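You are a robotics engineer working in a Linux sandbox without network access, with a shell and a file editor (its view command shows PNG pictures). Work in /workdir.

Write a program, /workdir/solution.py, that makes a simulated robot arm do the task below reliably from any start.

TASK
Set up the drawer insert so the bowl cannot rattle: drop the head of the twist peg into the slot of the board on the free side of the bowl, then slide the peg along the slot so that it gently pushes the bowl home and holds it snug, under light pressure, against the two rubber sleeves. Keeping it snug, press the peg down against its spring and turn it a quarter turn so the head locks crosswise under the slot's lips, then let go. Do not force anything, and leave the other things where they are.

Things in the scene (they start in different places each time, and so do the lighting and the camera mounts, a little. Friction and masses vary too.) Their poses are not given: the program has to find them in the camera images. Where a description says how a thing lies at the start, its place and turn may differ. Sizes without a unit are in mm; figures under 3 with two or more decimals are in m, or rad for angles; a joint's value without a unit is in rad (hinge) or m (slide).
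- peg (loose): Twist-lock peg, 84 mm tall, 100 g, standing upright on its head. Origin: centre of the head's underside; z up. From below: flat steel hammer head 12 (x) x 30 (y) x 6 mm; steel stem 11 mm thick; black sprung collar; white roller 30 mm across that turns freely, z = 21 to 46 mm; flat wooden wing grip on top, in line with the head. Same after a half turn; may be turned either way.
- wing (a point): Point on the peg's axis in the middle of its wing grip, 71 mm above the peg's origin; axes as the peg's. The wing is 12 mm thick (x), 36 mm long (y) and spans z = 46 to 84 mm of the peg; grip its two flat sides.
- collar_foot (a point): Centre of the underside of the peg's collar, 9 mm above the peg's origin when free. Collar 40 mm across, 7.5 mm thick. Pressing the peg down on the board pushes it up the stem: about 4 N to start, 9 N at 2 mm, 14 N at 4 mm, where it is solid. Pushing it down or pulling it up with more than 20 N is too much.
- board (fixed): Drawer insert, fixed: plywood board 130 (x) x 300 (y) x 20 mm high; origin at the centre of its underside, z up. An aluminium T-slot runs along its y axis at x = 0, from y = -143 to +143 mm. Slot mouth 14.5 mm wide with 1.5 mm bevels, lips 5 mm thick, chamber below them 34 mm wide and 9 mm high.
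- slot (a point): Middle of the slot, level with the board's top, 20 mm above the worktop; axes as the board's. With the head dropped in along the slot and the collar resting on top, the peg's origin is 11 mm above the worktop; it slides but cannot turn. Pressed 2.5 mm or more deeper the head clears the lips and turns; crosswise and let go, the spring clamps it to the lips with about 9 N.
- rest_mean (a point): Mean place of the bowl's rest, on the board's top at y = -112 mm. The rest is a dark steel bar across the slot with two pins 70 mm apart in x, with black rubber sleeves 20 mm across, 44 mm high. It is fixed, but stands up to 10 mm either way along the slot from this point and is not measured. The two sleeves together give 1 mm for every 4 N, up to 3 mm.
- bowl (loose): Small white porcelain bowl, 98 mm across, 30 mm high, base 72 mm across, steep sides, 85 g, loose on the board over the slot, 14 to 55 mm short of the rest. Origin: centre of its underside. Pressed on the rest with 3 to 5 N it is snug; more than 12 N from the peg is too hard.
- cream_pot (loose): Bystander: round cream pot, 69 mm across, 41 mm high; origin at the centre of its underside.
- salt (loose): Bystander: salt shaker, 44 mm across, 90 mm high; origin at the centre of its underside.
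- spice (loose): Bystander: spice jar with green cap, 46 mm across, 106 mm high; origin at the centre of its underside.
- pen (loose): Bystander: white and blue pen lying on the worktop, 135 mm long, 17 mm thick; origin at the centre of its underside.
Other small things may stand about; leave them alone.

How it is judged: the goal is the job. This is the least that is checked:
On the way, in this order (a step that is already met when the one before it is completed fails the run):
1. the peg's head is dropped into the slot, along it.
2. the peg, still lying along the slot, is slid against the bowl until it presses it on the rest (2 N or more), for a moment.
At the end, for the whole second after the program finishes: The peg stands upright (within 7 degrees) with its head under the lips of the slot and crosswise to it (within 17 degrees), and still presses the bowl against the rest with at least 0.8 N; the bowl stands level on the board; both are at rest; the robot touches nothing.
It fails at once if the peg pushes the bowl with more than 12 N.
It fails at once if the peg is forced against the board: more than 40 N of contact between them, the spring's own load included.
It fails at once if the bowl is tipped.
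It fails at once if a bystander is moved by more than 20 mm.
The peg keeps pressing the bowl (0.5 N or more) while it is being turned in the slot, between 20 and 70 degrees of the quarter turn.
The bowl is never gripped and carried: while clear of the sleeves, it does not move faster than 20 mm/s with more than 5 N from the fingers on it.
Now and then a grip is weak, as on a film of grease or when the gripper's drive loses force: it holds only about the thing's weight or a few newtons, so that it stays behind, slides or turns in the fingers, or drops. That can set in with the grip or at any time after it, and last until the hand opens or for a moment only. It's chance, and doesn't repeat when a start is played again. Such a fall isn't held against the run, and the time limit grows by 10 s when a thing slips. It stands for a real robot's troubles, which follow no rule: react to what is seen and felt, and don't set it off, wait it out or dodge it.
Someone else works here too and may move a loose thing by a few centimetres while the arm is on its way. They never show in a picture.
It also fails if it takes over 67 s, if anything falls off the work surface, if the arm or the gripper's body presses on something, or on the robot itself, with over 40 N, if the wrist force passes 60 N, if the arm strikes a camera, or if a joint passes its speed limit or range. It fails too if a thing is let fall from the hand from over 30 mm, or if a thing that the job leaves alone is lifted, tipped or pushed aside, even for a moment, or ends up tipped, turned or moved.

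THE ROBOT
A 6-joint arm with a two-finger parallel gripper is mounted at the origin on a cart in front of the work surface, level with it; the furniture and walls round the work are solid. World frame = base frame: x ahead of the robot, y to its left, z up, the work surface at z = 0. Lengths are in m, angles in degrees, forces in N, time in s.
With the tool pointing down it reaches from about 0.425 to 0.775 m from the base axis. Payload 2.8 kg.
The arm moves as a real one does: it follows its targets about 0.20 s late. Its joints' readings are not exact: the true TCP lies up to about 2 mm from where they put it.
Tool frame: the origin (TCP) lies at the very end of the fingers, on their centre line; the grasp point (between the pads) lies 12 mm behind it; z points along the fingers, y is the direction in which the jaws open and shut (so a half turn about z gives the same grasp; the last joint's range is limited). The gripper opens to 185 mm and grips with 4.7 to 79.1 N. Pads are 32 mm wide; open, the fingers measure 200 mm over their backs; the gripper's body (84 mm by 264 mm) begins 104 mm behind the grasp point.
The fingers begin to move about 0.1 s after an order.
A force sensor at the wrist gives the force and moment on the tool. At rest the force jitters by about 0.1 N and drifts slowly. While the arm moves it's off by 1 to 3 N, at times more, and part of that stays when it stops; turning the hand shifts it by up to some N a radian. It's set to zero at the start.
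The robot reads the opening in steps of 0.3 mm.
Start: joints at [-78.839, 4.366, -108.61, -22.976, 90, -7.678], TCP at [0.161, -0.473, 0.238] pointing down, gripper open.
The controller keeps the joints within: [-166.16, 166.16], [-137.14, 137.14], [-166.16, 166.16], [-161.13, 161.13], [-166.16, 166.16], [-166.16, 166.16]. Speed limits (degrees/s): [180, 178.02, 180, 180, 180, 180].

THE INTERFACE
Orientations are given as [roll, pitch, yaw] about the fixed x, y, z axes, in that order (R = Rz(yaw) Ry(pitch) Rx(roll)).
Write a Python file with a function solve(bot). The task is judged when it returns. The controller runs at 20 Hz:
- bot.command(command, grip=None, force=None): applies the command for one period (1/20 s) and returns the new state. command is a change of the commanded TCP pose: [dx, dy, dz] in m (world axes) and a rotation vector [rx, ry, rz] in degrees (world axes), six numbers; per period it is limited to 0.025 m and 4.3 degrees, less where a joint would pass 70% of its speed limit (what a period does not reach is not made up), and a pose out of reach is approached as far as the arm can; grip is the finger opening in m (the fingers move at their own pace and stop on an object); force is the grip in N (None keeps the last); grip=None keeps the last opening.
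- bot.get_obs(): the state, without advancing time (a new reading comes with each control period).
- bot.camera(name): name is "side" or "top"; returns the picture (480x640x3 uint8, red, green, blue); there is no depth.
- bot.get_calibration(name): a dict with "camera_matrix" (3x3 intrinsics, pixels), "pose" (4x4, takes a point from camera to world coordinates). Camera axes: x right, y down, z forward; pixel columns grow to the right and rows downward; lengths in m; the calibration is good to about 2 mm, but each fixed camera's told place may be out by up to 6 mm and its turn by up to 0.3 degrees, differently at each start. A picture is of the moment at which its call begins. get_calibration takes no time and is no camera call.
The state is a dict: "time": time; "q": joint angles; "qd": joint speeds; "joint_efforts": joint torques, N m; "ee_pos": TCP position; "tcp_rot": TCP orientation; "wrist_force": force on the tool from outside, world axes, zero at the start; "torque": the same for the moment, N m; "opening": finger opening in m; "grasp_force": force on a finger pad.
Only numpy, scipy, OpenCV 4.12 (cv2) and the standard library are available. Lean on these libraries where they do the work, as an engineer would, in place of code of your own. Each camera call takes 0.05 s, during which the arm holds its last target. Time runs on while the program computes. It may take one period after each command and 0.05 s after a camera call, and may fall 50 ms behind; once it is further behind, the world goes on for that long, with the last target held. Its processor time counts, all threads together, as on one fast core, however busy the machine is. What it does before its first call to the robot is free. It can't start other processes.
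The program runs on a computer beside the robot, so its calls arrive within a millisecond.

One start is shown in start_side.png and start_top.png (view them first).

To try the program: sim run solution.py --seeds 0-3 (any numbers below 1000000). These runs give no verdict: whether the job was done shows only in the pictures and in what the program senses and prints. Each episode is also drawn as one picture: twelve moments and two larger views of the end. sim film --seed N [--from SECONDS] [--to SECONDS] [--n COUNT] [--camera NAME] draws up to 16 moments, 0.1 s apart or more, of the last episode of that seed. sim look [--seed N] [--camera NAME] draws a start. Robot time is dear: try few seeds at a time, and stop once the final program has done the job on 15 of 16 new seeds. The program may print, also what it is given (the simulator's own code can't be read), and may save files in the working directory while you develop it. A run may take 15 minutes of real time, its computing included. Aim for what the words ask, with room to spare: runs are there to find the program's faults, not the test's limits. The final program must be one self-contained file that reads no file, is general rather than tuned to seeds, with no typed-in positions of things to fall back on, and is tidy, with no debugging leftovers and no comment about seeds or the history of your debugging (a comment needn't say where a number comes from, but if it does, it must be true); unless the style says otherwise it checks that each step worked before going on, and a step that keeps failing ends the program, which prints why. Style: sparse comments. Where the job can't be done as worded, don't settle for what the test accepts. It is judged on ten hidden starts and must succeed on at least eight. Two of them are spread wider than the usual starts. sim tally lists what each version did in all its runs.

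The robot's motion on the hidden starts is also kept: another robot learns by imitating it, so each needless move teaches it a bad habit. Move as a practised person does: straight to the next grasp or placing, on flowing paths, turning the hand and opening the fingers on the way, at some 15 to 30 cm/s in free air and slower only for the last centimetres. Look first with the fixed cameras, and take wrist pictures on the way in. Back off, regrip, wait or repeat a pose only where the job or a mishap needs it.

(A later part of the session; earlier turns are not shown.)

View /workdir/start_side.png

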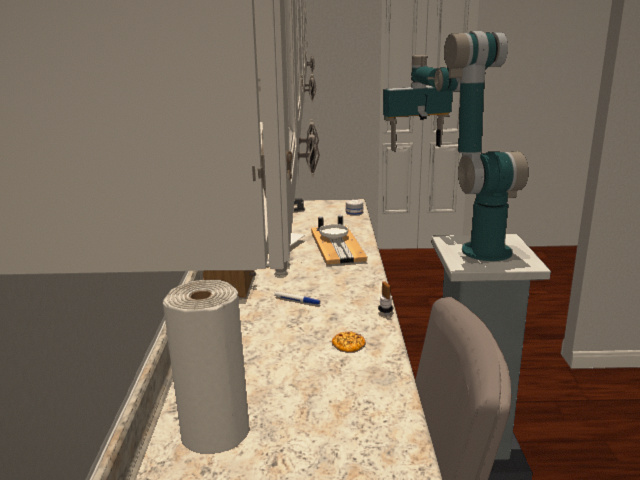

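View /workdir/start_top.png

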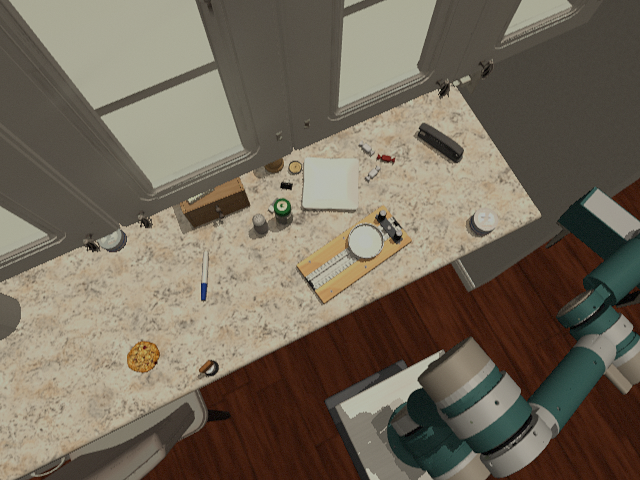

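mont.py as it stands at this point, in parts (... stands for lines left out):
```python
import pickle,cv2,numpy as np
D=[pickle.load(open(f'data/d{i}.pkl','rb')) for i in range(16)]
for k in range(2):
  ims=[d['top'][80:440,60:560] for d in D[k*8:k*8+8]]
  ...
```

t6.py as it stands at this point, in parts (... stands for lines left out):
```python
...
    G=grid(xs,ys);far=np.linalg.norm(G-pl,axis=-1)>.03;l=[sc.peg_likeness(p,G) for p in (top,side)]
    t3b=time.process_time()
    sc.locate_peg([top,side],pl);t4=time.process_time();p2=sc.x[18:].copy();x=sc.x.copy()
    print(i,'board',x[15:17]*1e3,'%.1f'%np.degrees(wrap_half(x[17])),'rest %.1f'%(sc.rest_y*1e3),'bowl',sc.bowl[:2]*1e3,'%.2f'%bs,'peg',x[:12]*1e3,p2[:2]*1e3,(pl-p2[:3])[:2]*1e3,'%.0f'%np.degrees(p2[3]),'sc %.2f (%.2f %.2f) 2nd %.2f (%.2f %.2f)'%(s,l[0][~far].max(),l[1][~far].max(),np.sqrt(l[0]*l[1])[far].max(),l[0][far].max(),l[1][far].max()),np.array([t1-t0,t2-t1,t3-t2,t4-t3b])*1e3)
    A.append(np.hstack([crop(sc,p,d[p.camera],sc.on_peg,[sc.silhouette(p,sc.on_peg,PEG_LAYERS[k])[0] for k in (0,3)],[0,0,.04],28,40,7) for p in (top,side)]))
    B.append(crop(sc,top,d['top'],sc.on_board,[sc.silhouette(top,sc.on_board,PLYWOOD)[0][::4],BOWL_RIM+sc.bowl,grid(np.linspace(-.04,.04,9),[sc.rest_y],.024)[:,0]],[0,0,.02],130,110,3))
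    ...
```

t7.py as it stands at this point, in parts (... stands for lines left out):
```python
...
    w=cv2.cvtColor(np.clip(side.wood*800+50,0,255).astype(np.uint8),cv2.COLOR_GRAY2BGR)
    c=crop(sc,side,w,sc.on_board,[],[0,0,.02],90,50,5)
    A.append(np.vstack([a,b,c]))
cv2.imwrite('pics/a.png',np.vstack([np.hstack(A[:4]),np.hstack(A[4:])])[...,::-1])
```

```bash
cd /workdir; sim run cap.py --seeds 100-163 | grep -c "ran ("; cd data; i=16; for f in $(ls s_*.pkl); do mv $f d$i.pkl; i=$((i+1)); done; cd ..; python3 - <<'E'
from logs import *
import pickle
i=80
for k in range(16,32):
    sc,L,P=load(k);pickle.dump(dict(top=P[0][3],side=P[1][3],obs=P[0][2],top_cal=sc.calibration['top'],side_cal=sc.calibration['side']),open(f'data/d{i}.pkl','wb'));i+=1
from ed import *
between("    def find_rest","    def find_bowl",'''    def face_board(self, top):
        """Turn the board's axes so that the rest, which hides the wood beside the slot, lies at -y."""
        bar = grid(np.r_[-0.044:-0.025:0.003, 0.026:0.045:0.003], np.arange(-0.128, -0.096, 0.002), BOARD_TOP)
        wood = [sample(top.wood, self.project("top", self.on_board(bar * (1, end, 1)))).mean() for end in (1, -1)]
        self.x[self.BOARD][2] += np.pi * np.argmin(wood)

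    def find_rest(self, top):
        """Find the middle of the bar as a dark band across the aluminium."""
        ys = np.arange(-0.145, -0.079, 0.0005)
        rail = grid(np.r_[-0.019:-0.010:0.002, 0.011:0.020:0.002], ys, BOARD_TOP + 0.004)
        profile = np.log(sample(top.light, self.project("top", self.on_board(rail))) + 0.05).mean(0)
        band = np.r_[np.full(8, 1 / 16), np.full(44, -1 / 44), np.full(8, 1 / 16)]
        self.rest_y = np.convolve(ys, np.full(60, 1 / 60), "valid")[np.convolve(profile, band, "valid").argmax()]

''')
rep("self.find_rest(top, ends=(1, -1))","self.face_board(top)")
rep("""        roller = self.probe(pic, pic.light, places, 0.013, (-0.6, 0, 0.6), [0.043]).mean(0)
        tint = self.probe(pic, pic.wood, places, 0.015, (-0.5, 0, 0.5), [0.026]).mean(0)
        score = ramp(collar, 0.8, 0.1) * ramp(roller - collar, -0.05, 0.2) * ramp(tint, 0.15, 0.05)
""","""        roller = self.probe(pic, pic.light, places, 0.012, (-1.1, 0, 1.1), [0.043])
        roller = (roller.sum(0) - roller.min(0)) / 2     # the wing may cover one of the three
        tint = self.probe(pic, pic.wood, places, 0.015, (-0.7, 0, 0.7), [0.024]).mean(0)
        score = ramp(collar, 0.85, 0.1) * ramp(roller - collar, -0.05, 0.2) * ramp(tint, 0.15, 0.05)
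""")
save()
E
cat > tv.py <<'E'
from t6 import *
import solution
A=[];B=[];N=96
for i in range(N):
    d=pickle.load(open(f'data/d{i}.pkl','rb'));sc=Scene(Fake(d))
    top,side=sc.picture('top'),sc.picture('side');sc.see_hand(top,7);sc.see_hand(side,7);hs=np.sqrt(np.diag(sc.cov))[[3,4,9,11]]*1e3
    sc.find_board(top,side);sc.find_bowl(top)
    G=grid(np.arange(*SEARCH_X,.003),np.arange(*SEARCH_Y,.003)).reshape(-1,3);G[~sc.off_board(G),2]=.02
    l=[np.concatenate([sc.peg_likeness(p,g) for g in np.array_split(G,3)]) for p in (top,side)];s=np.sqrt(l[0]*l[1]);pl=G[s.argmax()];far=np.linalg.norm(G-pl,axis=1)>.03
    sc.locate_peg([top,side],pl);p2=sc.x[18:].copy();sc.find_tall_things([top,side])
    path=np.linspace(p2[:3],sc.on_board(np.array([0,.06,0])),30)
    dist=cdist(path,sc.tall).min() if len(sc.tall) else 1
    res=[np.linalg.norm(sc.match_peg(p)) for p in (top,side)]
    A.append(np.hstack([crop(sc,p,d[p.camera],sc.on_peg,[sc.silhouette(p,sc.on_peg,PEG_LAYERS[k])[0][::2] for k in (0,3)],[0,0,.04],26,36,4) for p in (top,side)]));cv2.putText(A[-1],str(i),(0,12),0,.5,(255,0,0))
    im=d['top'].copy()
    for q in sc.project('top',sc.tall): cv2.circle(im,tuple(q.astype(int)),1,(255,0,255),-1)
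    for pts in (BOWL_RIM+sc.bowl,grid(np.linspace(-.06,.06,9),[sc.rest_y],.024)[:,0],PLYWOOD):
        for q in sc.pixels(top,sc.on_board,pts): cv2.circle(im,tuple(q.round().astype(int)),1,(0,0,255),-1)
    cv2.polylines(im,[sc.project('top',path).astype(np.int32)],False,(255,0,0) if dist<.072 else (0,160,0))
    B.append(im[170:390,150:450].copy());cv2.putText(B[-1],str(i),(0,12),0,.5,(255,0,0))
    x=sc.x.copy();pl=sc.spot_peg(side,.07);sc.locate_peg([side],pl);dd=sc.x[18:]-p2
    print(i,'b',x[15:17]*1e3,'%.0f'%np.degrees(x[17]),'rest %.1f'%(sc.rest_y*1e3),'gap %.0f'%((sc.bowl[1]-sc.rest_y-.046)*1e3),'bx %.0f'%(sc.bowl[0]*1e3),'peg',p2[:2]*1e3,'sc %.2f (%.2f %.2f) 2nd %.2f'%(s.max(),l[0][~far].max(),l[1][~far].max(),s[far].max()),'res',np.array(res),'hs %.1f'%hs.max(),'cam %.1f'%abs(x[:12]*1e3).max(),'tall %.0f'%(dist*1e3),'sideonly',dd[:2]*1e3,'%.0f'%np.degrees(wrap_half(dd[3])))
cv2.imwrite('pics/a.png',np.vstack([np.hstack(A[i:i+8]) for i in range(0,N,8)])[...,::-1])
for j in (0,1): cv2.imwrite(f'pics/m{j}.png',np.vstack([np.hstack(B[i:i+6]) for i in range(48*j,48*j+48,6)])[...,::-1])
E
OMP_NUM_THREADS=1 OPENBLAS_NUM_THREADS=1 python3 tv.py
```

View /workdir/pics/a.png

View /workdir/pics/m0.png

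View /workdir/pics/m1.png

```text
64
0 b [471.9 -91.2] 15 rest -111.7 gap 26 bx -2 peg [474.2 388.4] sc 0.90 (0.96 1.00) 2nd 0.06 res [0.1 0.1] hs 1.9 cam 3.4 tall 176 sideonly [0.3 0.3] 0
1 b [485.3 -81.6] 343 rest -102.7 gap 35 bx -2 peg [389.4 227.4] sc 0.88 (0.86 0.96) 2nd 0.00 res [0. 0.] hs 1.8 cam 3.8 tall 164 sideonly [0.1 0.1] 0
2 b [ 498.4 -134.3] 3 rest -112.2 gap 28 bx 0 peg [503.  274.4] sc 0.79 (0.70 0.95) 2nd 0.01 res [0.1 0.2] hs 1.8 cam 3.3 tall 129 sideonly [0.4 1.1] -4
3 b [466.8   8. ] 346 rest -113.2 gap 35 bx 2 peg [409.4 379.7] sc 0.80 (0.84 0.77) 2nd 0.10 res [0.1 0.1] hs 1.9 cam 4.8 tall 160 sideonly [0.2 0.4] 0
4 b [476.5 -78.7] 353 rest -112.7 gap 43 bx -4 peg [502.7 216.2] sc 0.86 (0.79 0.96) 2nd 0.02 res [0.  0.1] hs 1.8 cam 3.0 tall 112 sideonly [ 0.1 -0. ] 3
5 b [478.7 -54.9] 346 rest -106.7 gap 37 bx -2 peg [383.8 403.5] sc 0.90 (0.92 0.97) 2nd 0.08 res [0. 0.] hs 1.8 cam 4.6 tall 217 sideonly [0.1 0. ] 0
6 b [495.6  18.2] 356 rest -108.2 gap 24 bx 0 peg [438.4 261. ] sc 0.81 (0.71 0.98) 2nd 0.04 res [0.1 0.3] hs 1.8 cam 5.4 tall 118 sideonly [0.5 1.7] 1
7 b [ 454.5 -112.4] 351 rest -103.7 gap 26 bx 0 peg [437.6 229.9] sc 0.76 (0.83 0.77) 2nd 0.03 res [0.1 0.1] hs 1.9 cam 4.2 tall 73 sideonly [ 0.2 -0.3] 0
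8 b [465.4 -69.2] 10 rest -113.7 gap 36 bx -4 peg [486.1 355.6] sc 0.65 (0.83 0.64) 2nd 0.09 res [0. 0.] hs 1.8 cam 3.7 tall 153 sideonly [0.1 0.2] 0
9 b [483.   -1.6] 10 rest -102.7 gap 23 bx -4 peg [483.1 375.1] sc 0.76 (0.92 0.74) 2nd 0.01 res [0.1 0.1] hs 1.8 cam 5.2 tall 135 sideonly [0.  0.7] 0
10 b [458.6 -84.8] 348 rest -117.7 gap 50 bx 0 peg [404.5 407.5] sc 0.67 (0.65 0.70) 2nd 0.02 res [0.  0.1] hs 1.8 cam 3.4 tall 167 sideonly [0.1 0.3] 4
11 b [451.3 117.6] 349 rest -116.2 gap 46 bx 0 peg [368.6 354.9] sc 0.82 (0.73 1.00) 2nd 0.02 res [0.1 0.2] hs 1.8 cam 4.7 tall 182 sideonly [0.2 1. ] 0
12 b [478.9 -12.3] 344 rest -102.2 gap 30 bx 2 peg [463.6 219.9] sc 0.76 (0.94 0.66) 2nd 0.08 res [0.1 0.1] hs 1.9 cam 4.9 tall 103 sideonly [ 0.2 -0.4] 4
13 b [501.9 -53.6] 352 rest -101.7 gap 34 bx 2 peg [484.2 234.4] sc 0.78 (0.63 0.99) 2nd 0.00 res [0.1 0.1] hs 1.9 cam 4.3 tall 143 sideonly [0.3 0.8] 0
14 b [493.  -67.8] 12 rest -109.2 gap 33 bx 0 peg [470.1 318.9] sc 0.84 (0.82 0.94) 2nd 0.08 res [0. 0.] hs 1.9 cam 3.4 tall 173 sideonly [0.1 0. ] 0
15 b [469.  110.9] 344 rest -118.2 gap 50 bx 0 peg [404.7 378.5] sc 0.75 (0.56 1.00) 2nd 0.04 res [0.1 0.2] hs 1.9 cam 3.1 tall 167 sideonly [0.5 0.4] 0
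16 b [440.5  30. ] 353 rest -111.7 gap 30 bx 2 peg [479.8 309.3] sc 0.68 (0.73 0.69) 2nd 0.03 res [0.1 0.1] hs 1.8 cam 5.2 tall 159 sideonly [0.3 0.8] 4
17 b [472.8 -79.2] 3 rest -102.7 gap 21 bx 2 peg [394.6 269. ] sc 0.87 (0.79 0.97) 2nd 0.00 res [0.1 0.2] hs 1.8 cam 4.1 tall 123 sideonly [0.5 1.4] 0
18 b [453.  -58.2] 13 rest -119.2 gap 41 bx 2 peg [395.4 398.8] sc 0.90 (0.90 0.94) 2nd 0.01 res [0.  0.1] hs 1.9 cam 4.8 tall 199 sideonly [0.1 0.3] 0
19 b [ 465.3 -133.6] 344 rest -108.7 gap 25 bx 0 peg [498.5 201. ] sc 0.72 (0.57 0.95) 2nd 0.02 res [0.1 0.1] hs 1.8 cam 3.6 tall 115 sideonly [0.3 0.4] 0
20 b [501.4  63.9] 347 rest -105.7 gap 34 bx 0 peg [428.7 371.2] sc 0.91 (0.87 0.97) 2nd 0.03 res [0.2 0.3] hs 1.9 cam 2.7 tall 113 sideonly [0.7 1. ] 1
21 b [455.3   3.6] -1 rest -117.7 gap 32 bx -2 peg [470.1 378.6] sc 0.82 (0.89 0.89) 2nd 0.00 res [0.1 0.4] hs 1.9 cam 4.9 tall 149 sideonly [0.3 2.1] 4
22 b [473.4  35.2] 8 rest -119.7 gap 48 bx -2 peg [397.8 241.3] sc 0.83 (0.92 0.94) 2nd 0.04 res [0.1 0.2] hs 1.9 cam 3.1 tall 162 sideonly [0.2 1.7] -3
23 b [486.2  19.5] 0 rest -116.7 gap 35 bx 0 peg [434.6 273.8] sc 0.87 (0.79 0.97) 2nd 0.03 res [0.1 0.2] hs 1.8 cam 4.9 tall 160 sideonly [0.5 0.1] 0
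24 b [ 476.1 -128.9] 355 rest -119.2 gap 43 bx 0 peg [527.9 224.7] sc 0.90 (0.93 0.96) 2nd 0.00 res [0.  0.1] hs 1.9 cam 4.7 tall 99 sideonly [0.1 0.9] -3
25 b [447.1  -9.2] 354 rest -116.7 gap 49 bx 0 peg [493.1 229. ] sc 0.82 (0.78 0.94) 2nd 0.00 res [0.1 0.5] hs 1.9 cam 4.0 tall 167 sideonly [0.5 3.1] 0
26 b [496.9 -48.8] 0 rest -94.7 gap 21 bx -4 peg [424.  307.7] sc 0.93 (0.94 0.96) 2nd 0.02 res [0.1 0.2] hs 1.8 cam 9.2 tall 127 sideonly [0.3 1. ] 4
27 b [464.7 -29.9] 5 rest -119.2 gap 35 bx -2 peg [414.7 377.5] sc 0.92 (0.93 0.98) 2nd 0.00 res [0.  0.1] hs 1.9 cam 4.0 tall 77 sideonly [-0.   0.4] 1
28 b [ 490.7 -128.6] 4 rest -100.2 gap 26 bx -4 peg [468.5 240.7] sc 0.75 (0.63 0.97) 2nd 0.00 res [0.1 0.2] hs 1.8 cam 6.1 tall 150 sideonly [0.  1.1] 4
29 b [477.2  48.6] 343 rest -111.7 gap 44 bx -2 peg [509.5 363.7] sc 0.87 (0.90 0.98) 2nd 0.02 res [0.1 0.1] hs 1.8 cam 3.0 tall 147 sideonly [ 0.2 -0.4] 0
30 b [ 484.  -214.4] 7 rest -107.7 gap 24 bx 2 peg [533.7 383.7] sc 0.87 (0.90 0.97) 2nd 0.02 res [0. 0.] hs 1.9 cam 4.4 tall 134 sideonly [0.  0.1] 0
31 b [ 447.6 -143. ] 11 rest -118.2 gap 40 bx -2 peg [365.3 307.3] sc 0.78 (0.93 0.84) 2nd 0.07 res [0.1 0. ] hs 1.9 cam 7.2 tall 214 sideonly [-0.2 -0.1] 3
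32 b [444.4 -39. ] 355 rest -115.2 gap 39 bx -4 peg [485.6 308. ] sc 0.75 (0.88 0.75) 2nd 0.08 res [0.1 0.1] hs 1.8 cam 4.6 tall 64 sideonly [-0.  1.] 3
33 b [461.4 -52.7] 15 rest -108.2 gap 30 bx -2 peg [541.2 399.8] sc 0.80 (0.68 0.99) 2nd 0.04 res [0.  0.1] hs 1.9 cam 3.7 tall 153 sideonly [0.1 0.3] 0
34 b [ 464.5 -106. ] 350 rest -119.7 gap 50 bx 0 peg [505.6 242.5] sc 0.88 (0.90 0.96) 2nd 0.06 res [0.  0.1] hs 1.8 cam 5.3 tall 146 sideonly [ 0.1 -0.4] 0
35 b [472.2  89.7] 348 rest -120.7 gap 57 bx 0 peg [360.6 307.5] sc 0.86 (0.81 1.00) 2nd 0.00 res [0.1 0.1] hs 1.8 cam 4.1 tall 175 sideonly [0.2 0.5] 5
36 b [467.6 -91.4] 3 rest -105.7 gap 24 bx -2 peg [421.8 288.3] sc 0.76 (0.62 0.96) 2nd 0.00 res [0.1 0.2] hs 1.8 cam 4.7 tall 166 sideonly [0.2 1.1] 0
37 b [ 442.4 -173.1] 5 rest -108.7 gap 35 bx 2 peg [414.1 174.9] sc 0.78 (0.71 0.98) 2nd 0.03 res [0.1 0.2] hs 1.8 cam 2.7 tall 196 sideonly [0.4 1.5] 1
38 b [499.8 -30.8] 350 rest -110.7 gap 41 bx 2 peg [367.8 262.5] sc 0.81 (0.70 1.00) 2nd 0.00 res [0.1 0.1] hs 1.9 cam 4.3 tall 134 sideonly [-0.5  0.1] -10
39 b [ 487.2 -119.4] 349 rest -104.7 gap 37 bx 0 peg [491.3 167.1] sc 0.92 (0.96 1.00) 2nd 0.09 res [0. 0.] hs 1.8 cam 2.9 tall 124 sideonly [-0.1 -0. ] 4
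40 b [491.3  -9.7] 9 rest -102.2 gap 24 bx 0 peg [497.2 272.8] sc 0.69 (0.87 0.63) 2nd 0.00 res [0.1 0.3] hs 1.9 cam 5.3 tall 156 sideonly [0.4 1.7] 0
41 b [489.4  45.5] 349 rest -105.7 gap 20 bx -2 peg [533.4 396.1] sc 0.79 (0.67 0.97) 2nd 0.06 res [0.1 0.1] hs 2.0 cam 3.1 tall 124 sideonly [0.3 0.3] 0
42 b [ 485.7 -161.3] 14 rest -108.2 gap 26 bx -2 peg [443.2 201.8] sc 0.77 (0.69 0.96) 2nd 0.05 res [0. 0.] hs 1.9 cam 2.5 tall 184 sideonly [ 0. -0.] 0
43 b [ 426.7 -147.6] 357 rest -108.7 gap 29 bx 0 peg [456.4 418. ] sc 0.85 (0.88 0.97) 2nd 0.01 res [0.1 0.2] hs 1.9 cam 3.3 tall 177 sideonly [-0.1  1. ] 4
44 b [457.8 -15.4] 16 rest -118.7 gap 35 bx 0 peg [497.6 260.4] sc 0.88 (0.91 0.96) 2nd 0.09 res [0. 0.] hs 1.9 cam 2.9 tall 153 sideonly [-0.1 -0.2] 0
45 b [ 461.2 -106.6] 14 rest -104.2 gap 24 bx 2 peg [382.8 326.7] sc 0.83 (0.91 0.77) 2nd 0.03 res [0.1 0.1] hs 1.8 cam 2.4 tall 175 sideonly [ 0.2 -0. ] 0
46 b [ 479.4 -108.4] 357 rest -109.2 gap 23 bx 2 peg [474.5 266.3] sc 0.92 (0.88 1.00) 2nd 0.02 res [0.1 0.1] hs 1.8 cam 3.9 tall 163 sideonly [0.2 0.7] 0
47 b [482.1 -24.1] 348 rest -101.2 gap 31 bx 2 peg [379.3 287.8] sc 0.95 (0.92 0.98) 2nd 0.07 res [0.1 0.1] hs 1.8 cam 2.5 tall 127 sideonly [0.3 0.7] 0
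48 b [497.4 -47.2] 3 rest -116.2 gap 40 bx 0 peg [435.3 307.5] sc 0.83 (0.73 0.99) 2nd 0.04 res [0.  0.1] hs 1.8 cam 3.7 tall 41 sideonly [0.2 0.7] 4
49 b [468.9  38.2] 13 rest -108.7 gap 27 bx 2 peg [420.6 315.8] sc 0.75 (0.83 0.79) 2nd 0.03 res [0.1 0.1] hs 1.8 cam 2.9 tall 83 sideonly [-0.2  0.7] -4
50 b [ 466.7 -198.7] 17 rest -117.7 gap 44 bx 2 peg [451.3 412.1] sc 0.82 (0.71 0.96) 2nd 0.00 res [0. 0.] hs 1.8 cam 2.9 tall 178 sideonly [0.1 0.2] 0
51 b [ 469.2 -107.5] 356 rest -110.2 gap 38 bx -4 peg [430.7 298.2] sc 0.63 (0.84 0.53) 2nd 0.06 res [0.2 0.3] hs 1.8 cam 3.3 tall 127 sideonly [0.7 0.9] 4
52 b [456.1 -27.4] 10 rest -105.2 gap 23 bx -2 peg [448.1 182.8] sc 0.89 (0.83 0.98) 2nd 0.02 res [0.1 0.1] hs 1.9 cam 4.3 tall 189 sideonly [0.3 1.2] 4
53 b [ 485.  -185.6] 4 rest -111.2 gap 33 bx -4 peg [400.  306.4] sc 0.75 (0.81 0.73) 2nd 0.05 res [0.1 0.1] hs 1.9 cam 4.2 tall 194 sideonly [0.2 0.5] -1
54 b [ 465.1 -128.4] 15 rest -108.2 gap 34 bx -4 peg [440.5 366.1] sc 0.80 (0.72 0.98) 2nd 0.02 res [0.1 0.2] hs 1.9 cam 2.5 tall 213 sideonly [0.2 1.1] 4
55 b [493.6 -79.2] 345 rest -119.2 gap 45 bx 2 peg [510.  377.9] sc 0.82 (0.70 1.00) 2nd 0.01 res [0.1 0.1] hs 1.9 cam 2.7 tall 119 sideonly [0.2 0.4] 0
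56 b [506.4 -68. ] 351 rest -110.2 gap 46 bx -2 peg [509.7 332.7] sc 0.93 (0.93 0.96) 2nd 0.13 res [0.1 0.2] hs 1.9 cam 2.3 tall 83 sideonly [0.3 0.6] 0
57 b [515.1 -22. ] 349 rest -108.7 gap 41 bx 0 peg [528.  387.3] sc 0.93 (0.97 0.92) 2nd 0.16 res [0.1 0.1] hs 1.9 cam 3.9 tall 85 sideonly [0.1 0.8] 0
58 b [ 488.8 -121.3] 16 rest -102.2 gap 24 bx -2 peg [395.5 229.3] sc 0.72 (0.75 0.76) 2nd 0.04 res [0. 0.] hs 1.9 cam 2.9 tall 198 sideonly [0.1 0. ] 0
59 b [442.2  -3.1] 5 rest -103.7 gap 22 bx -2 peg [539.  271.2] sc 0.78 (0.69 0.95) 2nd 0.00 res [0.  0.1] hs 1.8 cam 3.5 tall 173 sideonly [0.  0.6] 0
60 b [502.7  -1. ] 346 rest -119.2 gap 35 bx 0 peg [420.6 172.2] sc 0.81 (0.70 0.95) 2nd 0.04 res [0.1 0.1] hs 1.8 cam 4.4 tall 128 sideonly [0.4 0.2] 0
61 b [479.5  -7.8] 350 rest -107.2 gap 37 bx 0 peg [542.2 194.3] sc 0.72 (0.88 0.64) 2nd 0.05 res [0.1 0.1] hs 1.8 cam 2.6 tall 87 sideonly [0.3 0.2] 0
62 b [465.8 -66.7] 355 rest -116.7 gap 31 bx -4 peg [478.1 271.6] sc 0.83 (0.70 1.00) 2nd 0.20 res [0.2 0.3] hs 1.8 cam 6.1 tall 129 sideonly [0.7 0.6] 0
63 b [443.9   6.7] 6 rest -101.7 gap 26 bx 0 peg [442.  263.3] sc 0.80 (0.85 0.79) 2nd 0.28 res [0.1 0.1] hs 1.9 cam 2.6 tall 166 sideonly [0.  0.9] 0
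64 b [470.4 -42.1] 2 rest -114.7 gap 29 bx 0 peg [504.4 196.4] sc 0.71 (0.87 0.66) 2nd 0.05 res [0.1 0.2] hs 1.8 cam 3.6 tall 156 sideonly [0.4 1.3] 4
65 b [477.7 -72. ] 8 rest -117.2 gap 39 bx 2 peg [393.2 231.3] sc 0.80 (0.86 0.83) 2nd 0.00 res [0. 0.] hs 1.9 cam 4.4 tall 180 sideonly [0.1 0. ] 0
66 b [459.5  14.6] 354 rest -106.2 gap 24 bx 0 peg [507.3 402.8] sc 0.93 (0.88 1.00) 2nd 0.03 res [0.1 0.2] hs 1.9 cam 4.0 tall 163 sideonly [-0.  1.] 0
67 b [ 488.9 -123.7] 7 rest -112.2 gap 34 bx -2 peg [475.8 215.3] sc 0.62 (0.58 0.74) 2nd 0.02 res [0.1 0.1] hs 1.8 cam 3.9 tall 75 sideonly [-0.2 -0.3] -4
68 b [ 427.3 -119.3] 1 rest -104.7 gap 31 bx 0 peg [435.4 413.1] sc 0.88 (0.86 0.96) 2nd 0.01 res [0.1 0.2] hs 1.9 cam 4.6 tall 216 sideonly [0.2 1. ] -4
69 b [460.6 -24.7] 12 rest -104.2 gap 18 bx 2 peg [507.8 279.3] sc 0.79 (0.70 0.98) 2nd 0.09 res [0. 0.] hs 1.9 cam 2.4 tall 167 sideonly [-0.   0.4] 3
70 b [499.5 -86.2] 350 rest -118.7 gap 35 bx 2 peg [459.  280.5] sc 0.74 (0.86 0.76) 2nd 0.11 res [0.1 0.1] hs 1.8 cam 4.5 tall 17 sideonly [-0.1  0.3] 1
71 b [ 471.5 -104.5] 5 rest -106.7 gap 25 bx -2 peg [382.1 202. ] sc 0.70 (0.52 0.97) 2nd 0.05 res [0.1 0.2] hs 1.9 cam 4.3 tall 197 sideonly [0.2 1.3] 0
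72 b [ 452.4 -101.8] 350 rest -103.2 gap 33 bx 2 peg [520.5 371. ] sc 0.93 (0.90 0.96) 2nd 0.00 res [0.  0.1] hs 1.8 cam 4.9 tall 127 sideonly [-0.   0.5] 0
73 b [461.3 -77.2] 345 rest -103.7 gap 20 bx -2 peg [426.7 421.8] sc 0.91 (0.89 0.96) 2nd 0.00 res [0.1 0.1] hs 1.8 cam 3.4 tall 222 sideonly [-0.2  0.4] 4
74 b [467.6 -34. ] 3 rest -100.7 gap 31 bx -4 peg [471.6 349. ] sc 0.72 (0.56 0.98) 2nd 0.00 res [0.1 0.2] hs 1.8 cam 3.8 tall 168 sideonly [0.4 0.4] 4
75 b [ 439.3 -136. ] 353 rest -112.2 gap 30 bx -4 peg [478.4 322.2] sc 0.48 (0.78 0.35) 2nd 0.03 res [0.1 0.1] hs 1.8 cam 4.0 tall 156 sideonly [0.2 0.7] 0
76 b [486.1   4.3] 352 rest -116.2 gap 38 bx -2 peg [453.  268.5] sc 0.79 (0.92 0.70) 2nd 0.06 res [0.1 0.2] hs 1.9 cam 3.7 tall 126 sideonly [0.4 0.6] 0
77 b [ 447.6 -114. ] 5 rest -112.7 gap 35 bx 0 peg [411.2 404. ] sc 0.84 (0.75 1.00) 2nd 0.06 res [0.1 0.1] hs 1.9 cam 3.6 tall 190 sideonly [0.2 0.3] 0
78 b [ 473.  -131.4] 11 rest -108.7 gap 33 bx 0 peg [393.2 319.8] sc 0.88 (0.90 0.94) 2nd 0.01 res [0.  0.1] hs 1.8 cam 2.8 tall 168 sideonly [0.1 0.5] 0
79 b [ 491.6 -115.6] 10 rest -109.7 gap 40 bx 0 peg [452.1 280.8] sc 0.90 (1.00 0.95) 2nd 0.08 res [0. 0.] hs 1.9 cam 4.3 tall 163 sideonly [0.1 0.3] 4
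80 b [489.5   4.3] 355 rest -120.2 gap 48 bx -4 peg [503.1 228.3] sc 0.90 (0.92 0.99) 2nd 0.08 res [0.1 0.2] hs 1.8 cam 3.0 tall 122 sideonly [0.6 0.5] 0
81 b [ 459.1 -215.4] 355 rest -112.2 gap 26 bx 0 peg [435.5 341.4] sc 0.80 (0.68 0.98) 2nd 0.00 res [0.1 0.2] hs 1.9 cam 3.6 tall 183 sideonly [0.4 0.9] 0
82 b [453.1  69.5] 346 rest -109.7 gap 24 bx 0 peg [503.4 301.3] sc 0.88 (0.86 0.96) 2nd 0.08 res [0.1 0.1] hs 1.8 cam 4.0 tall 143 sideonly [0.3 0.4] -4
83 b [465.8 -36. ] 345 rest -106.2 gap 36 bx 0 peg [472.3 362.3] sc 0.78 (0.64 0.99) 2nd 0.00 res [0.1 0.1] hs 1.8 cam 3.8 tall 139 sideonly [0.3 0.2] 4
84 b [ 427.2 -165.4] 1 rest -113.2 gap 35 bx 0 peg [471.2 304.7] sc 0.83 (0.85 0.96) 2nd 0.13 res [0. 0.] hs 1.9 cam 4.8 tall 5 sideonly [0.  0.1] 0
85 b [513.5 -50.2] 346 rest -102.2 gap 26 bx 2 peg [471.1 206.8] sc 0.42 (0.60 0.98) 2nd 0.19 res [0.1 1.3] hs 1.8 cam 9.2 tall 95 sideonly [ -3.8 -24.3] 4
86 b [ 432.8 -140.2] 5 rest -100.7 gap 25 bx -4 peg [459.9 269.1] sc 0.71 (0.84 0.68) 2nd 0.13 res [0.1 0.1] hs 1.8 cam 6.6 tall 178 sideonly [-0.3  0.6] 0
87 b [521.2  54.5] 347 rest -102.2 gap 26 bx 2 peg [488.9 372.5] sc 0.89 (0.98 0.99) 2nd 0.00 res [0.1 0.1] hs 1.8 cam 3.9 tall 105 sideonly [-0.1  0.3] -4
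88 b [ 485.5 -176.5] 0 rest -109.2 gap 37 bx 2 peg [474.8 247.9] sc 0.94 (0.89 1.00) 2nd 0.04 res [0.1 0.1] hs 1.9 cam 3.6 tall 124 sideonly [0.3 0.1] 0
89 b [ 471.3 -140. ] 356 rest -117.2 gap 35 bx -4 peg [392.5 333. ] sc 0.71 (0.68 0.81) 2nd 0.10 res [0.1 0.1] hs 1.8 cam 5.4 tall 59 sideonly [0.2 0.6] 0
90 b [ 470.6 -145.9] 7 rest -109.7 gap 26 bx 0 peg [436.6 288.6] sc 0.73 (0.65 0.98) 2nd 0.00 res [0.  0.1] hs 1.9 cam 4.2 tall 141 sideonly [-0.1  0.4] 0
91 b [ 434.3 -169. ] 354 rest -104.2 gap 36 bx -4 peg [453.4 369.2] sc 0.95 (0.95 1.00) 2nd 0.02 res [0.1 0.1] hs 1.8 cam 4.7 tall 171 sideonly [0.2 0.5] 0
92 b [519.1  14.1] 344 rest -113.7 gap 44 bx -2 peg [444.4 173.8] sc 0.93 (0.91 0.96) 2nd 0.12 res [0.1 0.2] hs 1.9 cam 2.6 tall 101 sideonly [0.6 0. ] 0
93 b [478.7   0.6] 352 rest -120.2 gap 36 bx -4 peg [505.4 376.6] sc 0.79 (0.89 0.70) 2nd 0.00 res [0.1 0.2] hs 1.8 cam 4.3 tall 145 sideonly [0.3 0.9] 0
94 b [ 466.7 -110.5] 3 rest -101.7 gap 26 bx -2 peg [447.2 208. ] sc 0.83 (0.72 1.00) 2nd 0.01 res [0.1 0.2] hs 1.8 cam 3.4 tall 44 sideonly [0.2 1. ] 0
95 b [ 452.5 -219.7] -1 rest -117.7 gap 36 bx 2 peg [519.3 355.8] sc 0.90 (0.86 0.97) 2nd 0.01 res [0.1 0.1] hs 1.8 cam 5.6 tall 125 sideonly [0.2 0.4] 0
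```

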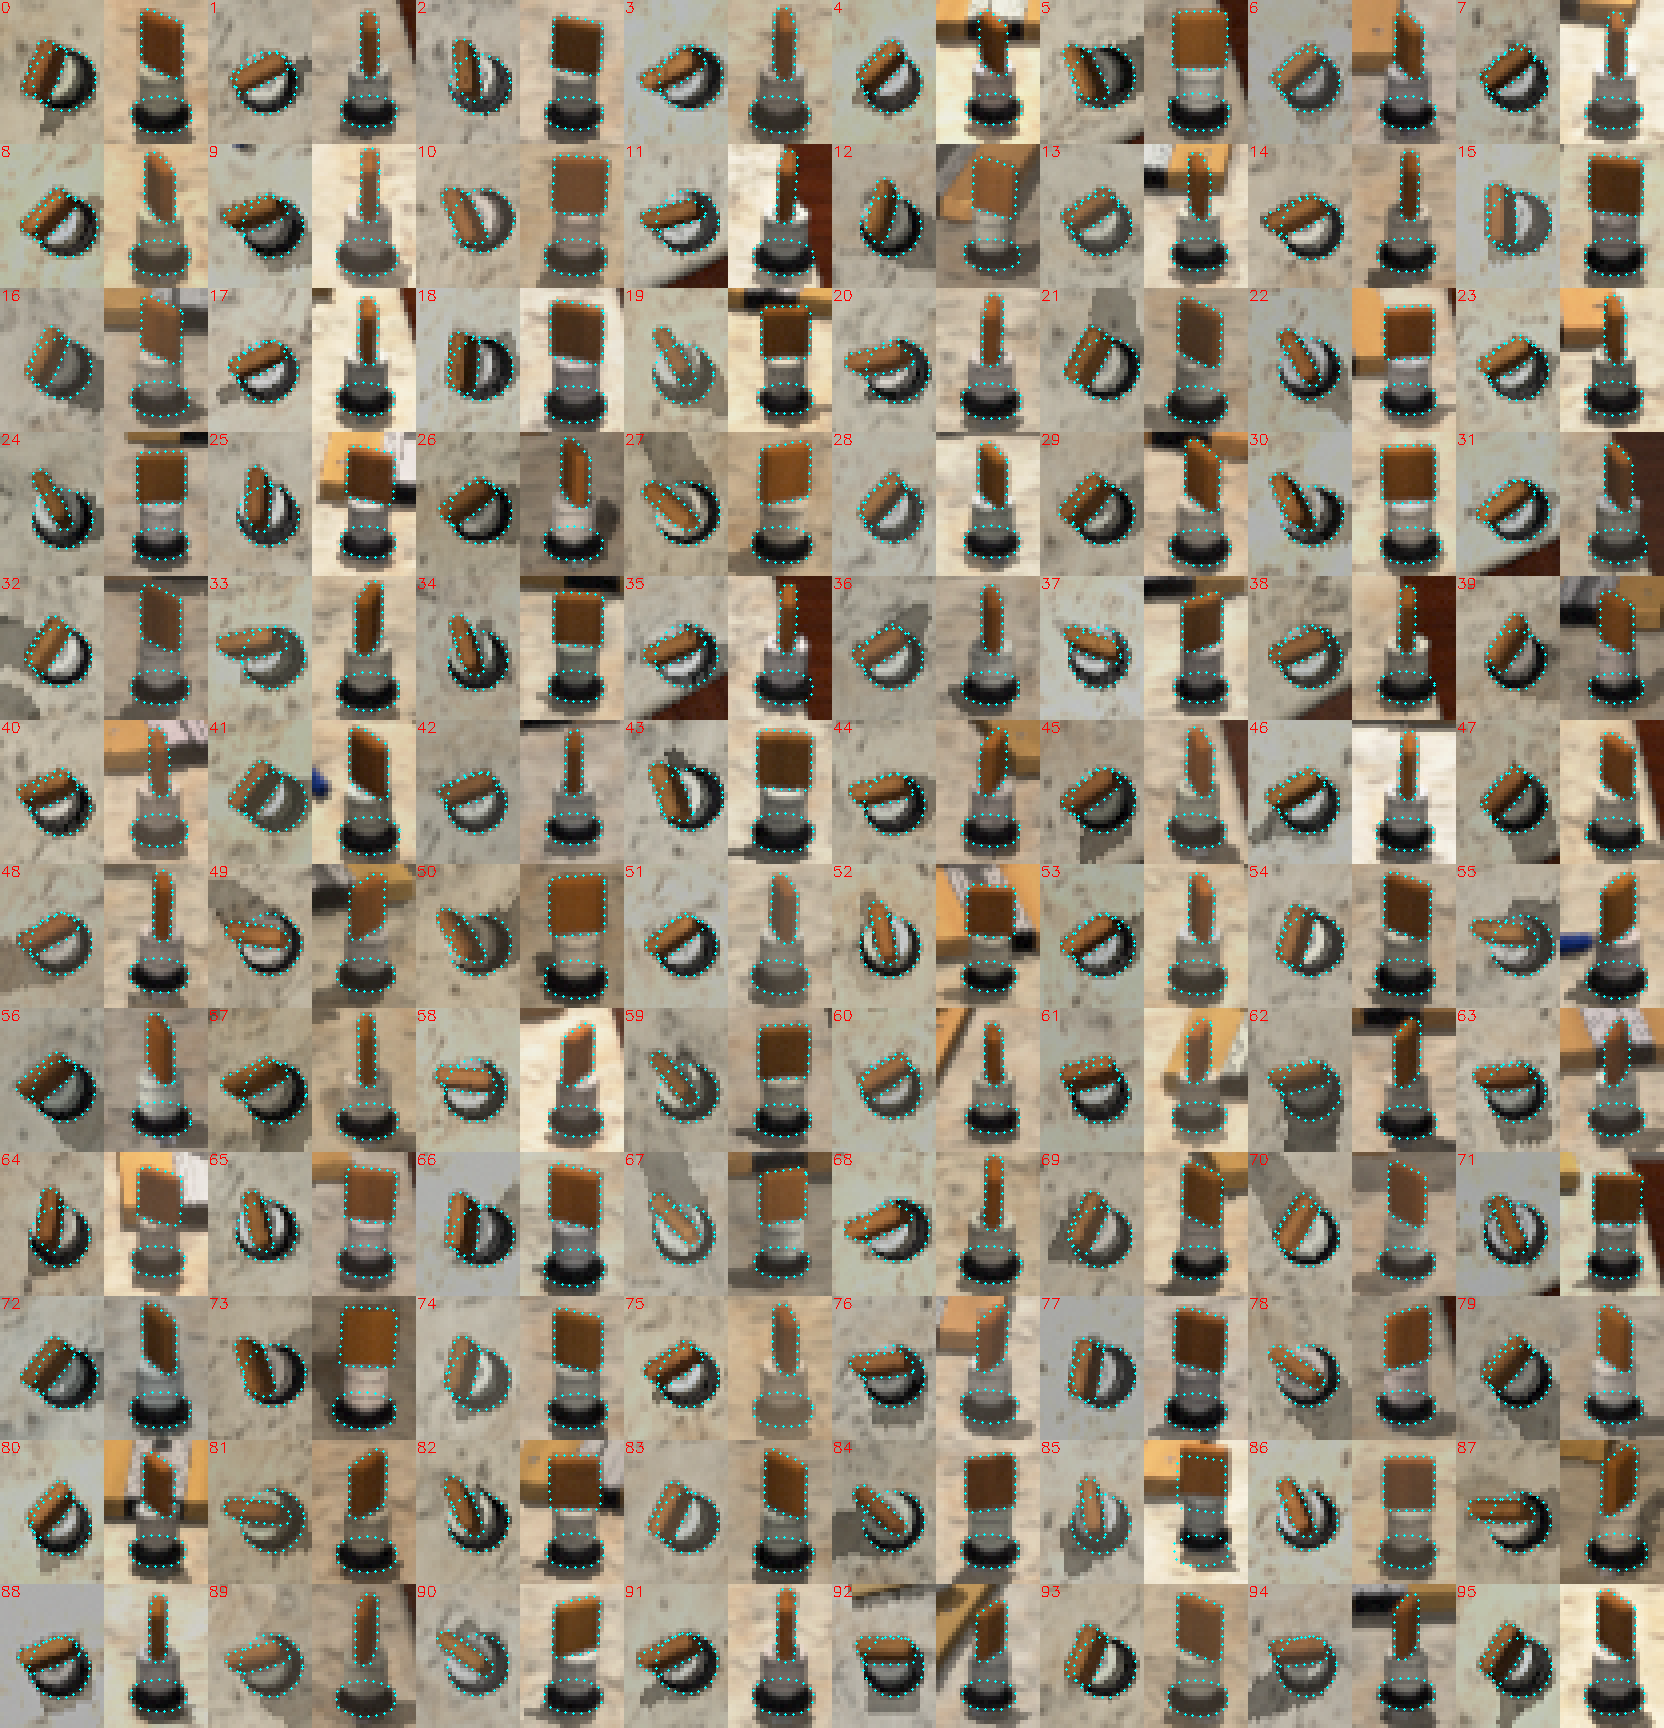

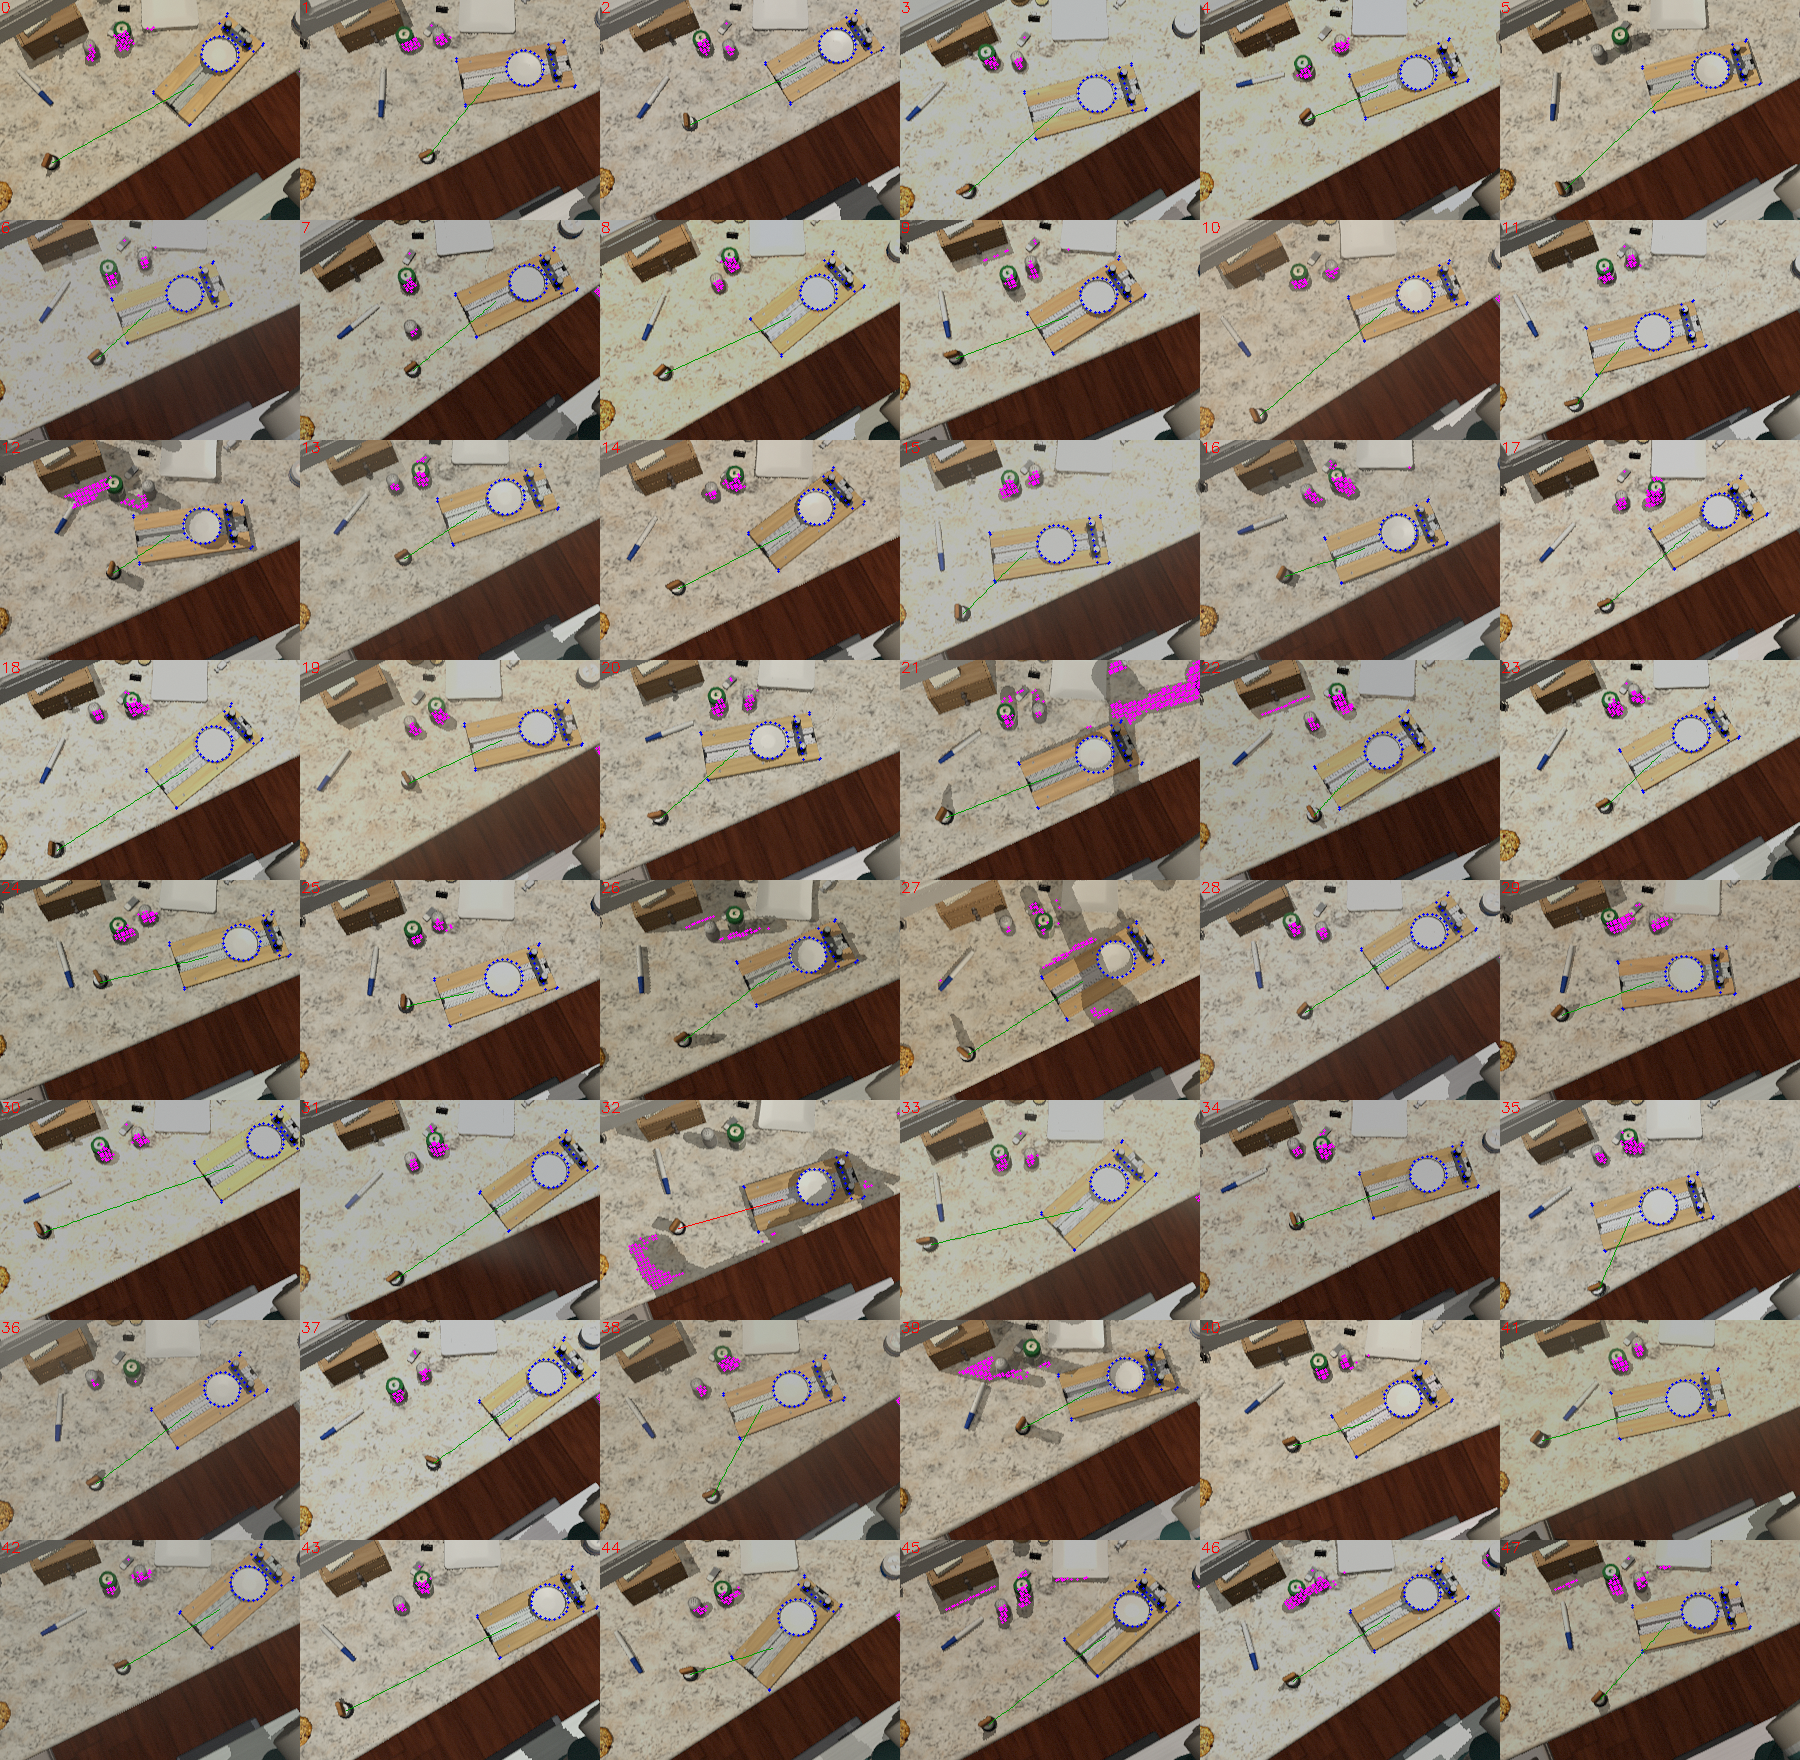

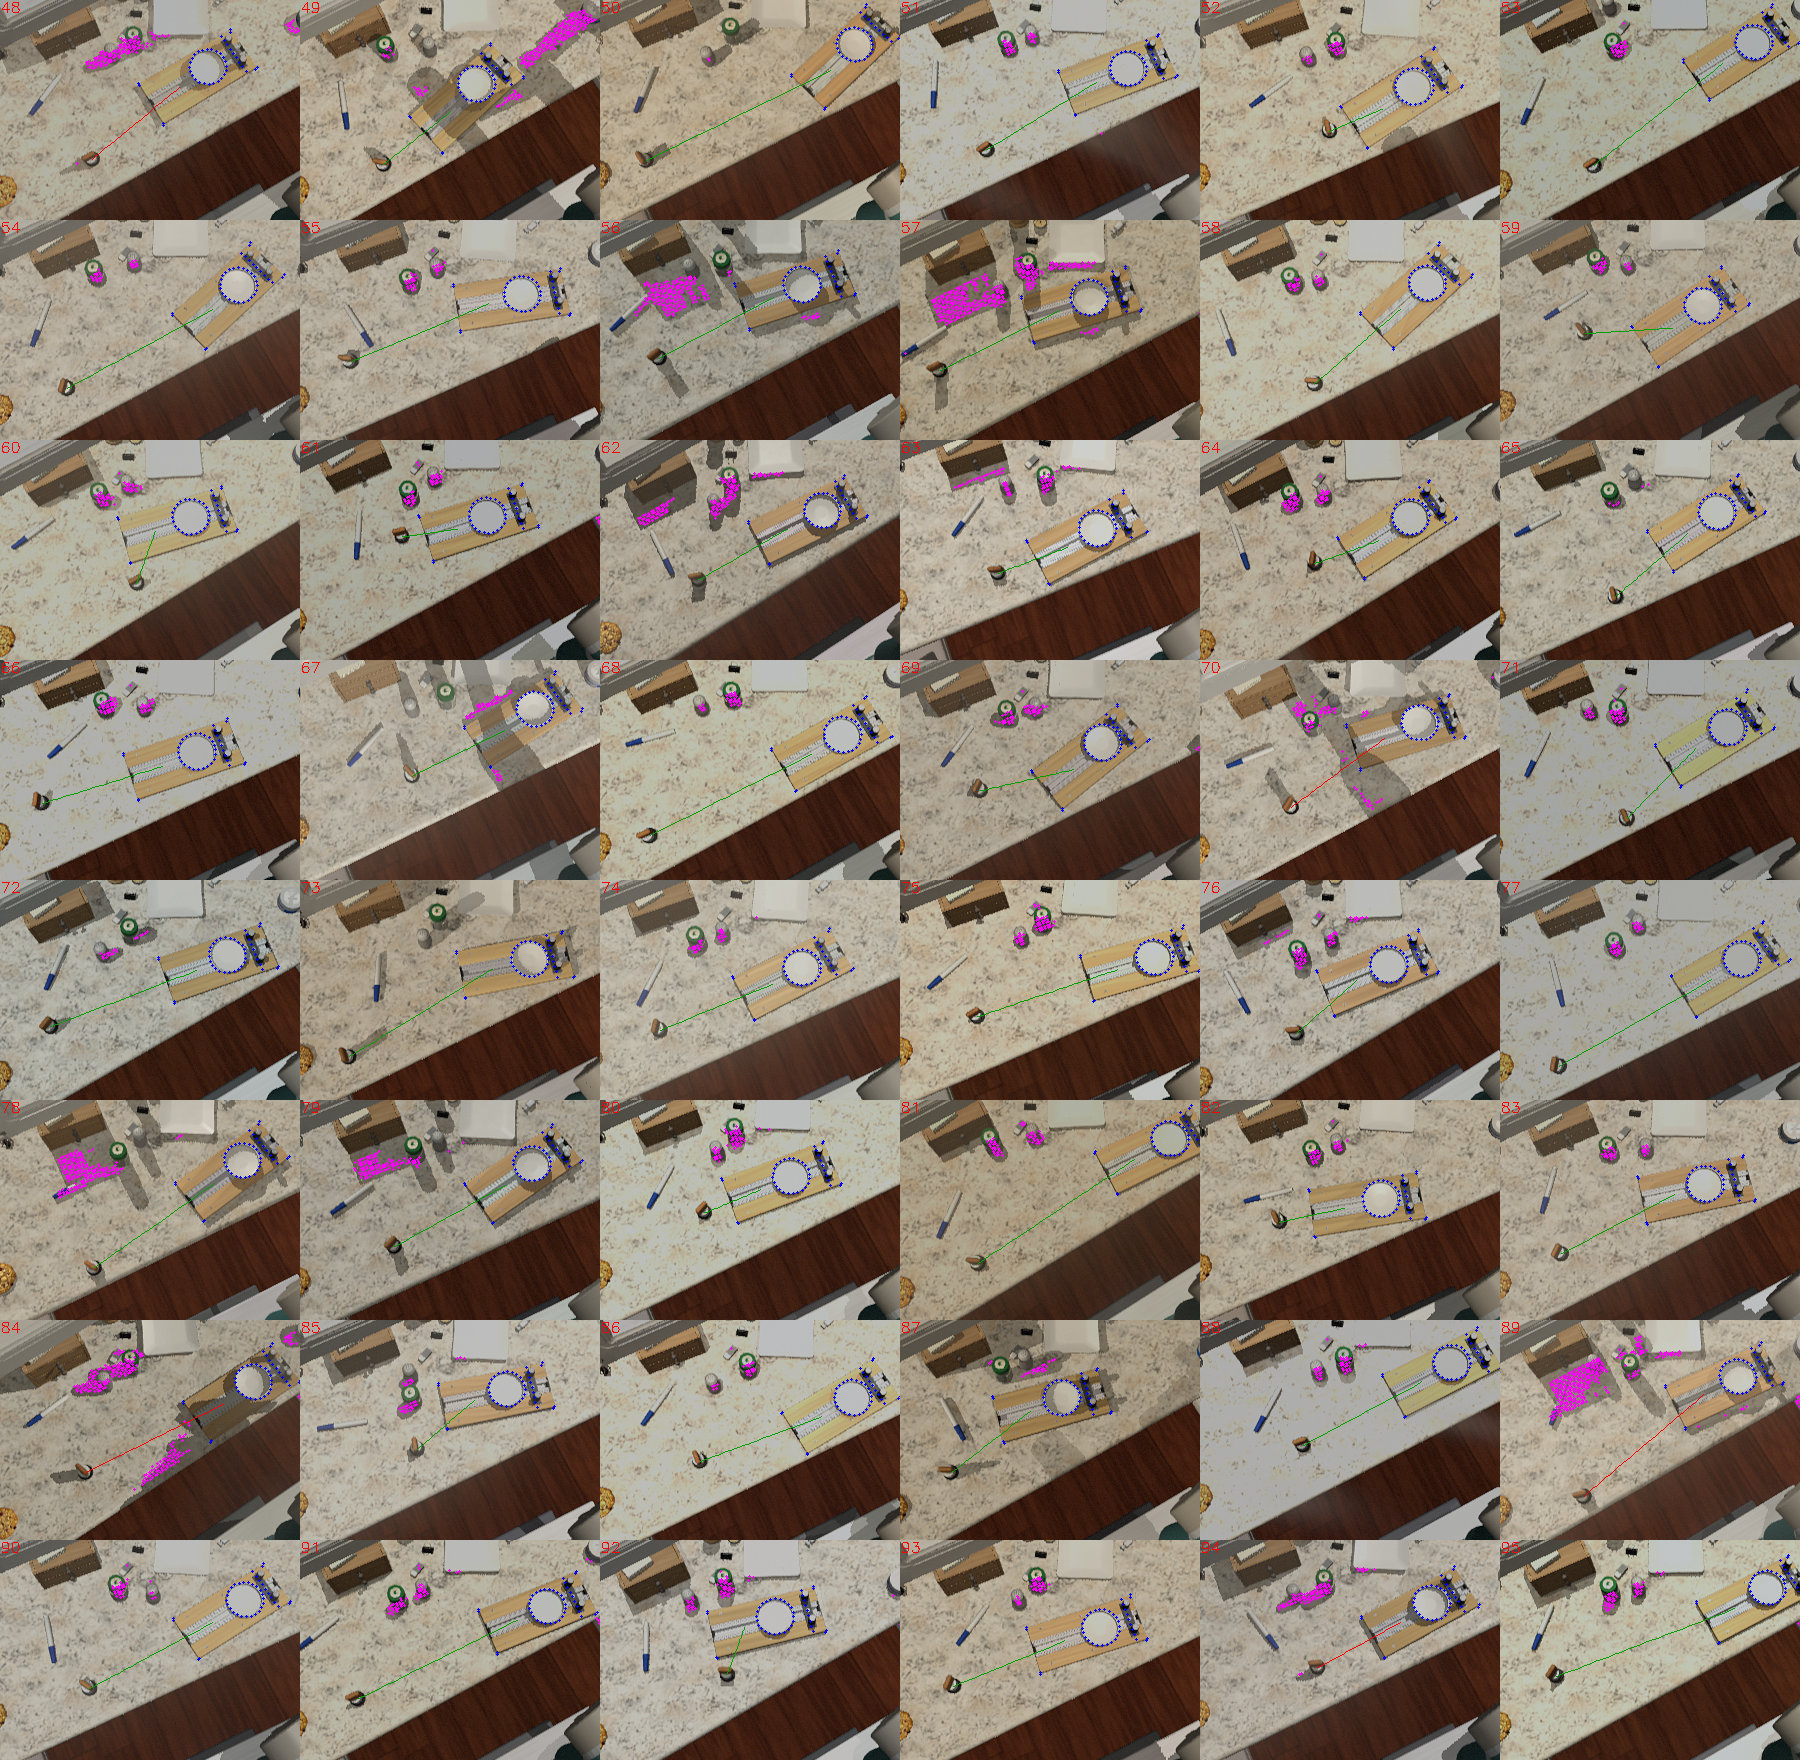

